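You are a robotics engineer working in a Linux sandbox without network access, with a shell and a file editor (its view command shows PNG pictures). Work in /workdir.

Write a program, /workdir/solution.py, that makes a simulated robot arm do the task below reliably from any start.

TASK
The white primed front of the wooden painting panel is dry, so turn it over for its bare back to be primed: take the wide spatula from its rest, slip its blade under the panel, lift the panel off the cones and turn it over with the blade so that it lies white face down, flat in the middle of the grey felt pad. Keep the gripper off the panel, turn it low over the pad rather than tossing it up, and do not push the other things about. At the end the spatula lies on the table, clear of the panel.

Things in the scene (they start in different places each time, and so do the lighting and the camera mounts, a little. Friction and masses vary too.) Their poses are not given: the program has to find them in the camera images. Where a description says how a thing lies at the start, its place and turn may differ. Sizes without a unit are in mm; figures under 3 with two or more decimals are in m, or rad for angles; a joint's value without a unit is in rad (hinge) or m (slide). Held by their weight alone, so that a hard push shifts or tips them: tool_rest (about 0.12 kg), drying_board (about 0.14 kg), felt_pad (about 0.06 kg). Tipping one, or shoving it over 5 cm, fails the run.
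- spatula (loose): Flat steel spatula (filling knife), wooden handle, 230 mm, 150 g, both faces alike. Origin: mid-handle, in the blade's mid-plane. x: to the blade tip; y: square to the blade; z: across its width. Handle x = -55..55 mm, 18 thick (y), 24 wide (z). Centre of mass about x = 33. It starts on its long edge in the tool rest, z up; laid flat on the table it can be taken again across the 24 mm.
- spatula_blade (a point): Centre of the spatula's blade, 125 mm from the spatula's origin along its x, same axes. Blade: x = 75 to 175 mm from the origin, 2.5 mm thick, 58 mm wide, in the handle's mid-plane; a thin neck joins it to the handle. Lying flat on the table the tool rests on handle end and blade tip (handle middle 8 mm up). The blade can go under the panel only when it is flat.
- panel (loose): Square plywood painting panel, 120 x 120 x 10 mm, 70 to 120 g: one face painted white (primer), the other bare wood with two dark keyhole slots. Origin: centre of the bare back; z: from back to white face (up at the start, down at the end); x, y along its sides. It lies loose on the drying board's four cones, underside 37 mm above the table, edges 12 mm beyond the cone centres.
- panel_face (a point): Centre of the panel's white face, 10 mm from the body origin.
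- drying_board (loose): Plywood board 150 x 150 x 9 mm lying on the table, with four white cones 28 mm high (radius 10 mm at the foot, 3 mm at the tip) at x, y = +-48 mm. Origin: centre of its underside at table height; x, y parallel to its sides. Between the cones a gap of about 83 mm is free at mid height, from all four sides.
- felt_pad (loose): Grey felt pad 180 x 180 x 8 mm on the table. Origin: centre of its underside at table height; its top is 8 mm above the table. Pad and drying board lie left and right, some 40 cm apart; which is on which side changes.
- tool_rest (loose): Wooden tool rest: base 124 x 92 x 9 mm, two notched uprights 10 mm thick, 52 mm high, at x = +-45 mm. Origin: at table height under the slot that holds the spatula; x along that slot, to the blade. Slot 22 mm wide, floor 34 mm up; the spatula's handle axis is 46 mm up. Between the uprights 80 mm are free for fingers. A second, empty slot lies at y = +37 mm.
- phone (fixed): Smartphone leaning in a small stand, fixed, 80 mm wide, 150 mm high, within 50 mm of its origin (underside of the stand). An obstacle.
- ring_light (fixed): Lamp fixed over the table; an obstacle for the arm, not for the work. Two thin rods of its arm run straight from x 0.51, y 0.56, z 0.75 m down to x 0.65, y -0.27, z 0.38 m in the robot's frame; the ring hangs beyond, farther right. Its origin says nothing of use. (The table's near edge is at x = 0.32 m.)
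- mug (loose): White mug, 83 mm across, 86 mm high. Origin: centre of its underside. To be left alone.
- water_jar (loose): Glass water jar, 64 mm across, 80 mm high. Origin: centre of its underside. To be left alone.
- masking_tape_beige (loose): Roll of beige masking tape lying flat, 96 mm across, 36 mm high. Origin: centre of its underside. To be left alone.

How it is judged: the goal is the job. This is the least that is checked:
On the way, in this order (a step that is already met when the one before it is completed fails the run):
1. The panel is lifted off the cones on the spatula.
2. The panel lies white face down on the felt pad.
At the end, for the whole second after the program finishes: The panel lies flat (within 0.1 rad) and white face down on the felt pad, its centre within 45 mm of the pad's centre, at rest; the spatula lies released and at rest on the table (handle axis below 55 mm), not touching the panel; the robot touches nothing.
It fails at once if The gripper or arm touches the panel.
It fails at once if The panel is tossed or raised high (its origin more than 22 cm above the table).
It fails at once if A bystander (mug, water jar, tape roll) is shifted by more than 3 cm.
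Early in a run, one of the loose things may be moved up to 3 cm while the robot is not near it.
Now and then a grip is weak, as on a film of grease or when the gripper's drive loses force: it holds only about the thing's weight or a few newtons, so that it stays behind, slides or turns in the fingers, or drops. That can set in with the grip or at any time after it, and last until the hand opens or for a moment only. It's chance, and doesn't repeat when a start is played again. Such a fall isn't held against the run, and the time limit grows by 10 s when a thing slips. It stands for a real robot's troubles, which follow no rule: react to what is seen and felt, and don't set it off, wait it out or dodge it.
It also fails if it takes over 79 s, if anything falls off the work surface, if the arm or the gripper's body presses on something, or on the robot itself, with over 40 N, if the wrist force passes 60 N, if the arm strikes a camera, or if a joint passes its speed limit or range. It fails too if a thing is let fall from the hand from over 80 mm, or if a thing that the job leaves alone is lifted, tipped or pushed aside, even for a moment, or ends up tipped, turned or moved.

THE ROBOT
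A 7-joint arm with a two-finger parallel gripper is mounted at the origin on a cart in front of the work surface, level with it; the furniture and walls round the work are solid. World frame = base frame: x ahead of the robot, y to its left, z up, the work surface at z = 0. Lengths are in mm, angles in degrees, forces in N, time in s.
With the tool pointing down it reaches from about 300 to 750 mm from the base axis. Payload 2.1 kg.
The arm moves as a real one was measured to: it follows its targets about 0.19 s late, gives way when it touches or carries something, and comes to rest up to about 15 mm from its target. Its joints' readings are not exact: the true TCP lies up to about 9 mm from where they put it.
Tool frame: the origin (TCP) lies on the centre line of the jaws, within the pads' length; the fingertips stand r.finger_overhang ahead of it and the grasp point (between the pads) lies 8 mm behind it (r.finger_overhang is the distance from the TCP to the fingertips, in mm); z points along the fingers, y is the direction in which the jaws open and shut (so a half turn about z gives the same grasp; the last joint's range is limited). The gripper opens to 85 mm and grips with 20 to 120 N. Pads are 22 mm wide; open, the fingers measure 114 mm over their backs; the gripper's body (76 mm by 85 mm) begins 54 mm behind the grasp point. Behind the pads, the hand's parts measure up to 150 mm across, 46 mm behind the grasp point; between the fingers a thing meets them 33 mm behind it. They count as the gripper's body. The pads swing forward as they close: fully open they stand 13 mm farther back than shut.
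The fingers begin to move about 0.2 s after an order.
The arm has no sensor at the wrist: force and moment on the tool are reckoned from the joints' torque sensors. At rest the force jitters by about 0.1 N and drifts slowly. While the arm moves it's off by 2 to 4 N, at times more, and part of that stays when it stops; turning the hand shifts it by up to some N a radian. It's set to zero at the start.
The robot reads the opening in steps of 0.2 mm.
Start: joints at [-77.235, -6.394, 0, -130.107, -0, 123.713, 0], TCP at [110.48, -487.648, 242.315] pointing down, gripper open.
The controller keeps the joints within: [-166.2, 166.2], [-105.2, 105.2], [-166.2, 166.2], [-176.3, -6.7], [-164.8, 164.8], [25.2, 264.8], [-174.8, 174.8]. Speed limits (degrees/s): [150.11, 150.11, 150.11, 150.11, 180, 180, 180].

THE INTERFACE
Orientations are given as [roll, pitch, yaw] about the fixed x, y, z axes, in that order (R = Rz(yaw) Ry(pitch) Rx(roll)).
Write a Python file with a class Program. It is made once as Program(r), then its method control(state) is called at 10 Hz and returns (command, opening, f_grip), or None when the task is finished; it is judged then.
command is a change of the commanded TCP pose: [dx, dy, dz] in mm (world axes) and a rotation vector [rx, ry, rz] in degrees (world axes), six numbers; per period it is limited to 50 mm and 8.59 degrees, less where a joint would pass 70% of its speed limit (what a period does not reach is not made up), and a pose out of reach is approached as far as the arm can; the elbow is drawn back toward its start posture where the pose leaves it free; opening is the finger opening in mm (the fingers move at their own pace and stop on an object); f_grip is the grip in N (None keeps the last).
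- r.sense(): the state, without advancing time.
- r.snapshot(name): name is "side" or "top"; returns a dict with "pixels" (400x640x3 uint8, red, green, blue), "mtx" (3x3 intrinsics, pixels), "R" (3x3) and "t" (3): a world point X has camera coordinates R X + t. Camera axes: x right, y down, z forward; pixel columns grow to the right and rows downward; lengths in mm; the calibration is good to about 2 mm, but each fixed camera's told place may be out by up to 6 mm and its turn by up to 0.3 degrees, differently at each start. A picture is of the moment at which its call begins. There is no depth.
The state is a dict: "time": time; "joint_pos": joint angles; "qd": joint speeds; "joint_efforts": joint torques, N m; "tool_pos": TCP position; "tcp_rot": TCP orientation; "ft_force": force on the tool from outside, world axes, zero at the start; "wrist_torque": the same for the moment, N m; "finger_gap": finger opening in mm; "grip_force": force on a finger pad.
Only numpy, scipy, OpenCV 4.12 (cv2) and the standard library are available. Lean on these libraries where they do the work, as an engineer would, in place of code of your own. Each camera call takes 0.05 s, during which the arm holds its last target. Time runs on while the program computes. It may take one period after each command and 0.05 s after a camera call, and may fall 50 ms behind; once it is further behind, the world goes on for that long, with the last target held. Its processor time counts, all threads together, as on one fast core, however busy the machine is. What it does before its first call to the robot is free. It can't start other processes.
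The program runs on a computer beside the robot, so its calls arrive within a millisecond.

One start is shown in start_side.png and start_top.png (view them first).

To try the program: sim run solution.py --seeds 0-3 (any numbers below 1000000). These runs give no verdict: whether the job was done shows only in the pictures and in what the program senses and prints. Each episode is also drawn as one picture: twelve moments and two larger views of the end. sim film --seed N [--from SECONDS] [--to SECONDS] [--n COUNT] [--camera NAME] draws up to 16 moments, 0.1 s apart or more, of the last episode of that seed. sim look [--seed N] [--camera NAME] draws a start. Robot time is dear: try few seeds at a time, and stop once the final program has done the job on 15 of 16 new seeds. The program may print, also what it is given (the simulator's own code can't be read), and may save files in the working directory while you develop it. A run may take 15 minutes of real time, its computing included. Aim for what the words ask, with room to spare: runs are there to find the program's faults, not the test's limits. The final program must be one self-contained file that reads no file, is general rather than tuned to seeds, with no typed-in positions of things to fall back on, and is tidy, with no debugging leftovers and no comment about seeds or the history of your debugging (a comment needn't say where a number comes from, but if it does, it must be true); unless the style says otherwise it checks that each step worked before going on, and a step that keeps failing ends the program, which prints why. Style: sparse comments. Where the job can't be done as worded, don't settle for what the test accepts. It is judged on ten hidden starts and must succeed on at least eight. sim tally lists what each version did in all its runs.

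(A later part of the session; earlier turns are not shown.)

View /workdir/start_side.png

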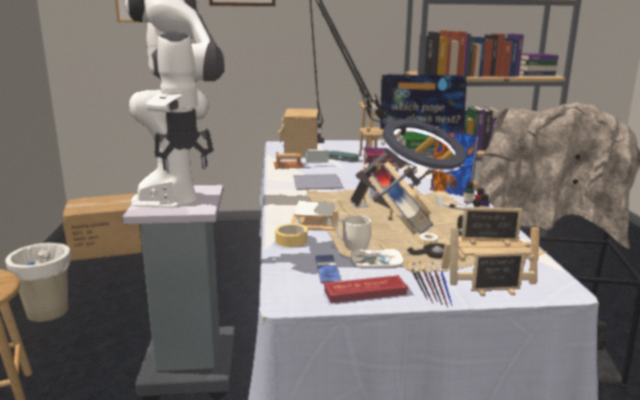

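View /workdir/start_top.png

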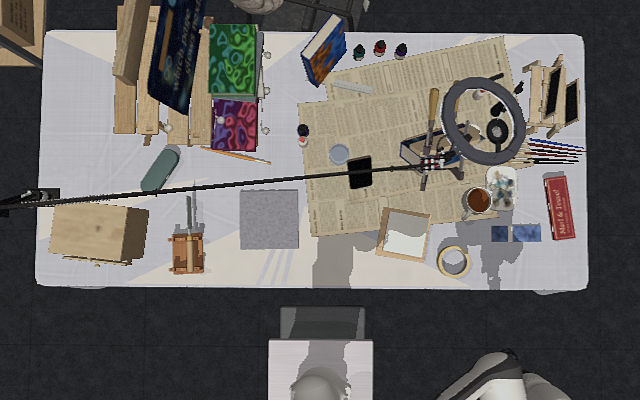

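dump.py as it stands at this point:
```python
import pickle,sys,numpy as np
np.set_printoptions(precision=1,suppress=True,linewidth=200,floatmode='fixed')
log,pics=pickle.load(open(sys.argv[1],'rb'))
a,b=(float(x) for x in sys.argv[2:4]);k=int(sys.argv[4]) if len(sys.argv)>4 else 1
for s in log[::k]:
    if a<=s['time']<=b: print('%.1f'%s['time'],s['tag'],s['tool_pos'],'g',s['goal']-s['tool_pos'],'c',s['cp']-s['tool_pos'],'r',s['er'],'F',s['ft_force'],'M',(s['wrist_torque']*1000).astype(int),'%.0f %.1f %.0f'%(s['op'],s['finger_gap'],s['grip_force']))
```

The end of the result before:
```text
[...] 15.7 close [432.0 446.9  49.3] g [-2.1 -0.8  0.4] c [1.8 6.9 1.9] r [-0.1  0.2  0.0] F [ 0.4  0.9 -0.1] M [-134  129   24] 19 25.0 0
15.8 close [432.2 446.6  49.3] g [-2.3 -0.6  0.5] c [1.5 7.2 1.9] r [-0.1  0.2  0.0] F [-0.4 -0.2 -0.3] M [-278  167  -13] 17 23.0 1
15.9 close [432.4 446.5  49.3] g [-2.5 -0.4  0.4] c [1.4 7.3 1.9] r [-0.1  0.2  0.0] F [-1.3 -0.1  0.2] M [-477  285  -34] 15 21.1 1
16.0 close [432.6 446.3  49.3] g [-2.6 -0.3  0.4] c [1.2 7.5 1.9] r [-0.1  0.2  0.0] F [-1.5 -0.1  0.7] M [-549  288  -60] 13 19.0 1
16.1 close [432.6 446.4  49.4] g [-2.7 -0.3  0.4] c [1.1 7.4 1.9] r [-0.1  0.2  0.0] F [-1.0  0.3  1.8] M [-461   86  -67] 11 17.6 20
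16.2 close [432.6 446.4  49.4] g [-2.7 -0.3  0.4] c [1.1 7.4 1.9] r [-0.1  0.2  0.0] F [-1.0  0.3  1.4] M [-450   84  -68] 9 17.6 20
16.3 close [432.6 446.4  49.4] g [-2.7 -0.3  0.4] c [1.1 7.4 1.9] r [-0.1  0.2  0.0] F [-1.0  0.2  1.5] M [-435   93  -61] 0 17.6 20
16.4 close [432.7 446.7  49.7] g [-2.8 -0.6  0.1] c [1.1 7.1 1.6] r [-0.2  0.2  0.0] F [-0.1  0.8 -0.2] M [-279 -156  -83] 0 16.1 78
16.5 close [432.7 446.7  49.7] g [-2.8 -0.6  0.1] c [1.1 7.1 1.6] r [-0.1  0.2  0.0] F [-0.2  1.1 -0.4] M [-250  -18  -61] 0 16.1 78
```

```bash
cd /workdir; python3 dump.py data/exp.pkl 16.5 30 2; cat > sp.py <<'E'
import pickle,sys,cv2,numpy as np
log,pics=pickle.load(open(sys.argv[1],'rb'))
if len(sys.argv)>2: pics=[pics[int(i)] for i in sys.argv[2].split(',')]
ims=[]
for tag,s,t,sd in pics:
    a=cv2.resize(t['pixels'][140:330,140:480,::-1],None,fx=3,fy=3,interpolation=cv2.INTER_CUBIC)
    b=cv2.resize(sd['pixels'][90:280,210:410,::-1],None,fx=3,fy=3,interpolation=cv2.INTER_CUBIC)
    cv2.putText(a,'%s %.1f'%(tag,s['time']),(5,25),0,1,(0,0,255),2);ims.append(np.hstack([a,b]))
cv2.imwrite('a.png',np.vstack(ims[:4]))
if ims[4:]:cv2.imwrite('b.png',np.vstack(ims[4:8]))
E
python3 sp.py data/exp.pkl
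```

View /workdir/a.png

View /workdir/b.png

View /workdir/pics/film_23_2.png

```text
16.7 close [432.7 446.7  49.7] g [-2.8 -0.6  0.1] c [1.1 7.1 1.6] r [-0.1  0.2  0.0] F [-0.3  1.1 -0.3] M [-236  -23  -70] 0 16.1 78
16.9 close [432.7 446.7  49.7] g [-2.8 -0.6  0.1] c [1.1 7.1 1.6] r [-0.1  0.2  0.0] F [-0.4  1.0 -0.3] M [-220  -21  -58] 0 16.1 78
17.1 lift [432.7 446.7  49.7] g [-2.8 -0.6  2.4] c [0.4 6.9 3.9] r [-0.1  0.2  0.0] F [-0.3  0.8 -0.3] M [-219  -17  -78] 0 16.1 78
17.3 lift [432.7 446.7  49.7] g [-2.8 -0.6 17.4] c [-1.0  6.6 19.6] r [-0.1  0.2  0.0] F [-0.3  0.7 -0.3] M [-255  -63  -86] 0 16.1 78
17.5 lift [433.1 447.9  51.1] g [-3.1 -1.8 38.8] c [-2.9  4.8 47.0] r [-0.3  0.3 -0.0] F [-0.2 -0.1 -4.1] M [-78  98  -2] 0 16.1 78
17.7 lift [434.2 450.7  67.6] g [-4.3 -4.7 45.0] c [-6.0 -0.1 64.2] r [-0.5  0.6 -0.1] F [-0.2  0.2 -3.6] M [-92  80 -22] 0 16.1 78
17.9 lift [434.6 452.0 103.5] g [-4.6 -5.9 24.3] c [-8.7 -4.3 50.1] r [-0.5  0.6 -0.0] F [ 0.1  1.5 -2.5] M [ 61  60 -21] 0 16.1 78
18.1 lift [432.3 449.6 137.5] g [-2.4 -3.5 -7.5] c [-8.0 -4.0 15.8] r [-0.4  0.5  0.0] F [-0.5  1.2 -0.6] M [-27  73 -58] 0 16.1 78
18.3 lift [430.1 447.4 150.0] g [ -0.2  -1.3 -20.0] c [-6.1 -2.7 -6.0] r [-0.2  0.3  0.1] F [ 0.5  1.6 -0.1] M [-79 123  20] 0 16.1 78
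18.5 lift [427.0 444.2 145.2] g [  2.9   1.9 -15.2] c [-2.1  0.9 -9.6] r [ 0.2 -0.1  0.0] F [-0.3  1.1 -1.1] M [-29  61 -26] 0 16.1 78
18.7 carry [424.4 441.0 136.7] g [ 5.0  0.0 -6.7] c [ 2.6  1.3 -5.5] r [ 0.8 -0.8  0.1] F [ 0.9 -0.1 -0.7] M [10 85 68] 0 16.1 78
19.0 carry [424.6 439.6 129.0] g [  1.2 -34.3   1.0] c [  1.5 -31.2   2.4] r [ 1.1 -1.0  0.4] F [-0.6  2.6 -0.9] M [  0  40 -70] 0 16.1 78
19.2 carry [429.1 427.8 122.6] g [ -9.5 -83.5   7.4] c [ -9.8 -88.5  11.4] r [ 0.8 -0.6  0.8] F [-0.7  4.0 -2.5] M [206   7 -72] 0 16.1 78
19.4 carry [432.9 378.8 118.0] g [ -21.0 -109.3   12.0] c [ -26.6 -130.8   21.8] r [ 0.7 -0.5  1.1] F [ 0.3  4.0 -3.2] M [213  50 -10] 0 16.1 78
19.6 carry [431.7 291.6 124.3] g [-27.6 -99.8   5.7] c [ -42.6 -134.5   19.4] r [ 0.7 -0.6  1.4] F [-0.2  1.5 -1.6] M [ 49 -38 -69] 0 16.1 78
19.8 carry [416.7 191.8 134.1] g [-19.7 -69.2  -4.1] c [ -42.3 -106.7    8.6] r [-0.2 -1.0  2.0] F [ 0.8  0.8 -0.9] M [-129   28    5] 0 16.1 78
20.0 carry [393.0 106.4 138.2] g [ -1.0 -33.6  -8.2] c [-23.9 -64.7   0.8] r [-1.1 -1.0  1.7] F [-0.5 -0.4 -1.7] M [-189   59  -41] 0 16.1 78
20.2 carry [374.1  52.4 136.4] g [15.9  1.4 -6.4] c [  0.5 -19.7  -1.0] r [-1.5 -0.4  0.5] F [-0.4 -0.4 -2.3] M [-166  145   -4] 0 16.1 78
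20.4 carry [369.4  32.5 133.7] g [20.6 21.2 -9.2] c [15.6 10.5 -6.0] r [-3.6  0.4 -0.4] F [-0.2  0.2 -2.5] M [-146  139  -12] 0 16.1 78
20.6 carry [372.9  37.5 131.3] g [ 17.1  16.2 -20.7] c [ 21.1  14.7 -20.3] r [-8.0  1.0 -1.6] F [-1.1 -0.7 -1.6] M [  2 103 -75] 0 16.1 78
20.8 carry [378.7  47.4 121.7] g [ 11.3   6.4 -29.2] c [ 21.8   9.3 -33.9] r [-10.0   0.9  -1.7] F [-0.0  0.1 -0.7] M [129 153  10] 0 16.1 78
21.0 carry [387.2  55.8 102.0] g [  2.8  -2.0 -27.6] c [ 15.7   0.9 -37.5] r [-9.7  1.1 -1.3] F [ 0.5  1.0 -1.0] M [381  94  12] 0 16.1 78
21.2 carry [390.1  57.6  75.3] g [ -0.1  -3.8 -14.8] c [ 13.0  -3.0 -26.3] r [-7.1  0.4 -0.5] F [-1.0  1.5 -1.4] M [588  55 -63] 0 16.1 78
21.4 carry [392.3  54.3  52.8] g [-2.3 -0.6  2.2] c [10.0 -0.3 -6.5] r [-2.4 -0.5  0.4] F [ 0.3  1.1 -2.1] M [776  89  -3] 0 16.1 78
21.6 carry [394.3  55.2  39.9] g [-4.3 -1.4 15.1] c [ 6.0 -1.6 13.1] r [ 1.8 -0.8  0.6] F [-0.4  0.7 -2.4] M [957  26 -11] 0 16.1 78
21.8 carry [395.8  57.8  39.3] g [-5.8 -4.0 15.7] c [ 1.8 -6.0 21.8] r [ 2.5 -0.6  0.5] F [-0.4  0.6 -1.9] M [985  19 -16] 0 16.1 78
22.0 carry [399.6  56.9  44.9] g [-9.6 -3.1 10.1] c [-6.2 -6.9 22.1] r [2.3 0.1 0.8] F [-0.1  0.1 -2.8] M [1013   23    3] 0 16.1 78
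22.3 set [398.0  51.5  57.4] g [-8.0  2.3 -6.4] c [-4.7 -1.5  5.6] r [1.9 0.8 0.5] F [ 0.4  1.3 -1.4] M [801 138  -1] 0 16.1 78
22.5 set [395.1  50.0  58.9] g [ -5.1   3.7 -11.9] c [-1.7  0.0  0.1] r [1.9 0.8 0.5] F [-0.3 -0.2 -2.7] M [998  79  -7] 0 16.1 78
22.7 set [392.9  48.8  57.8] g [ -2.9   4.9 -14.8] c [ 0.5  1.2 -2.8] r [2.0 0.6 0.5] F [-0.2 -0.0 -2.6] M [972  81 -13] 0 16.1 78
22.9 set [391.8  48.8  56.5] g [ -1.8   5.0 -17.5] c [ 1.6  1.3 -5.5] r [1.9 0.5 0.5] F [ 0.3  0.9 -1.7] M [880 122   2] 0 16.1 78
23.1 set [390.9  49.0  53.3] g [ -0.9   4.8 -18.3] c [ 2.4  1.0 -6.3] r [1.7 0.3 0.4] F [-0.3  0.7 -0.7] M [850  72 -15] 0 16.1 78
23.3 set [390.0  48.9  49.0] g [  0.0   4.9 -18.0] c [ 3.4  1.1 -6.0] r [1.6 0.0 0.3] F [-0.3  1.3 -1.0] M [818  65 -14] 0 16.1 78
23.5 set [389.3  48.5  44.9] g [  0.7   5.2 -17.9] c [ 4.0  1.5 -5.9] r [ 1.6 -0.1  0.1] F [-0.6  0.1 -0.8] M [886  53 -30] 0 16.1 78
23.7 set [388.7  48.4  40.9] g [  1.3   5.3 -17.9] c [ 4.7  1.6 -5.9] r [ 1.5 -0.2  0.1] F [-0.5  1.1 -1.1] M [834  50 -28] 0 16.1 78
23.9 set [388.0  48.3  37.0] g [  2.0   5.4 -18.0] c [ 5.4  1.7 -6.0] r [ 1.5 -0.2  0.1] F [-0.0  0.3  0.3] M [817 105  -7] 0 16.1 78
24.1 set [387.2  48.2  33.0] g [  2.8   5.6 -18.0] c [ 6.1  1.9 -6.0] r [ 1.5 -0.2  0.1] F [ 0.4  1.3 -0.3] M [773 123   1] 0 16.1 78
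24.3 set [386.5  48.0  29.0] g [  3.5   5.8 -18.0] c [ 6.9  2.0 -6.0] r [ 1.5 -0.2  0.1] F [ 0.6  0.7 -1.2] M [850 133  18] 0 16.1 78
24.5 rel [386.1  48.1  26.8] g [ 3.9  5.7 -9.8] c [7.3 2.0 2.2] r [ 1.6 -0.0  0.2] F [-1.2  0.6  1.7] M [ 412  191 -202] 0 16.1 79
24.7 rel [386.3  48.2  26.9] g [ 3.7  5.6 -9.9] c [7.1 1.8 2.1] r [1.6 0.0 0.2] F [-1.1  0.4  0.8] M [ 622  284 -201] 0 16.1 79
24.9 rel [386.5  48.1  27.1] g [  3.5   5.6 -10.1] c [6.9 1.9 1.9] r [1.6 0.1 0.2] F [-0.6  0.1  0.1] M [ 769  201 -101] 50 16.1 78
25.2 rel [387.1  47.8  27.4] g [  2.9   5.9 -10.4] c [6.3 2.2 1.6] r [1.7 0.1 0.2] F [ 0.3  0.3 -2.0] M [942  99  17] 50 16.1 78
25.4 rel [387.9  48.0  27.8] g [  2.1   5.8 -10.8] c [5.4 2.0 1.3] r [1.7 0.2 0.2] F [-0.3  0.8 -1.5] M [875  22 -21] 50 44.5 0
25.6 rel [388.1  48.3  27.9] g [  1.9   5.4 -10.9] c [5.2 1.7 1.1] r [1.7 0.3 0.1] F [-0.7  0.7 -1.0] M [828  21 -48] 50 50.1 0
25.8 rel [388.2  48.3  28.0] g [ 1.8  7.0 -8.4] c [5.6 4.6 0.9] r [1.7 0.3 0.1] F [-1.0  0.7 -1.0] M [848  55 -54] 50 50.1 0
26.0 rel [388.6  48.9  28.0] g [ 1.4 15.9  8.1] c [ 6.0 16.5 12.5] r [1.7 0.3 0.0] F [-0.4  0.8 -0.8] M [923  78 -31] 50 50.1 0
26.2 rel [392.2  55.2  30.1] g [-2.2 22.5 28.3] c [ 1.8 27.6 33.7] r [1.1 0.7 0.1] F [-1.1 -0.8 -0.7] M [729 -16 -46] 50 50.1 0
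26.4 rel [396.5  72.2  41.8] g [-6.5 15.0 33.3] c [-5.3 23.5 46.2] r [-0.4  0.9  0.1] F [-0.6 -0.7 -1.4] M [779  -4 -30] 50 50.1 0
26.6 rel [397.3  89.3  67.2] g [-8.5  1.5 11.5] c [-10.9  10.0  30.0] r [-0.0  0.8 -0.1] F [-0.4 -0.0 -1.3] M [780 -15 -25] 50 50.1 0
26.8 rel [394.7  98.7  87.5] g [-14.1   6.5  -1.7] c [-19.6  11.4  14.2] r [ 4.0  0.8 -0.2] F [-0.7  1.2 -0.1] M [604  21 -33] 50 50.1 0
27.0 rel [388.3 105.1  93.8] g [-20.8  23.1   3.5] c [-30.1  26.7  14.8] r [ 8.8 -0.1  0.2] F [-0.2  0.4 -1.1] M [637 -22  -5] 50 50.1 0
27.2 rel [373.7 120.7  97.9] g [-21.1  33.5  12.4] c [-33.6  40.3  22.5] r [11.3 -1.4  0.5] F [ 0.5  0.5 -0.6] M [504   8  19] 50 50.1 0
27.4 rel [356.6 148.4 107.5] g [-17.2  28.9  14.3] c [-32.1  39.0  25.7] r [ 9.6 -1.6  0.3] F [-0.4  0.3 -1.5] M [437 -39 -29] 50 50.1 0
27.6 rel [338.4 177.5 122.5] g [-7.2 14.2  6.5] c [-22.3  25.0  18.1] r [ 5.2 -0.9 -0.1] F [ 0.3  0.3 -0.5] M [230  54  19] 50 50.1 0
27.8 rel [324.1 196.1 134.8] g [ 5.9 -2.4 -4.8] c [-6.4  6.7  4.5] r [-0.5 -0.0 -0.4] F [0.0 0.1 0.2] M [57 96 29] 50 50.1 0
28.0 rel [318.6 199.9 138.7] g [11.4 -6.1 -8.7] c [ 4.4 -0.1 -3.6] r [-2.9  0.5 -0.4] F [ 0.1  0.8 -0.1] M [-75  94  24] 50 50.1 0
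28.2 rel [318.4 198.9 137.5] g [11.6 -5.1 -7.5] c [10.4 -1.7 -6.3] r [-2.9  0.4 -0.3] F [ 0.5  1.3 -0.1] M [-72  71  35] 50 50.1 0
```

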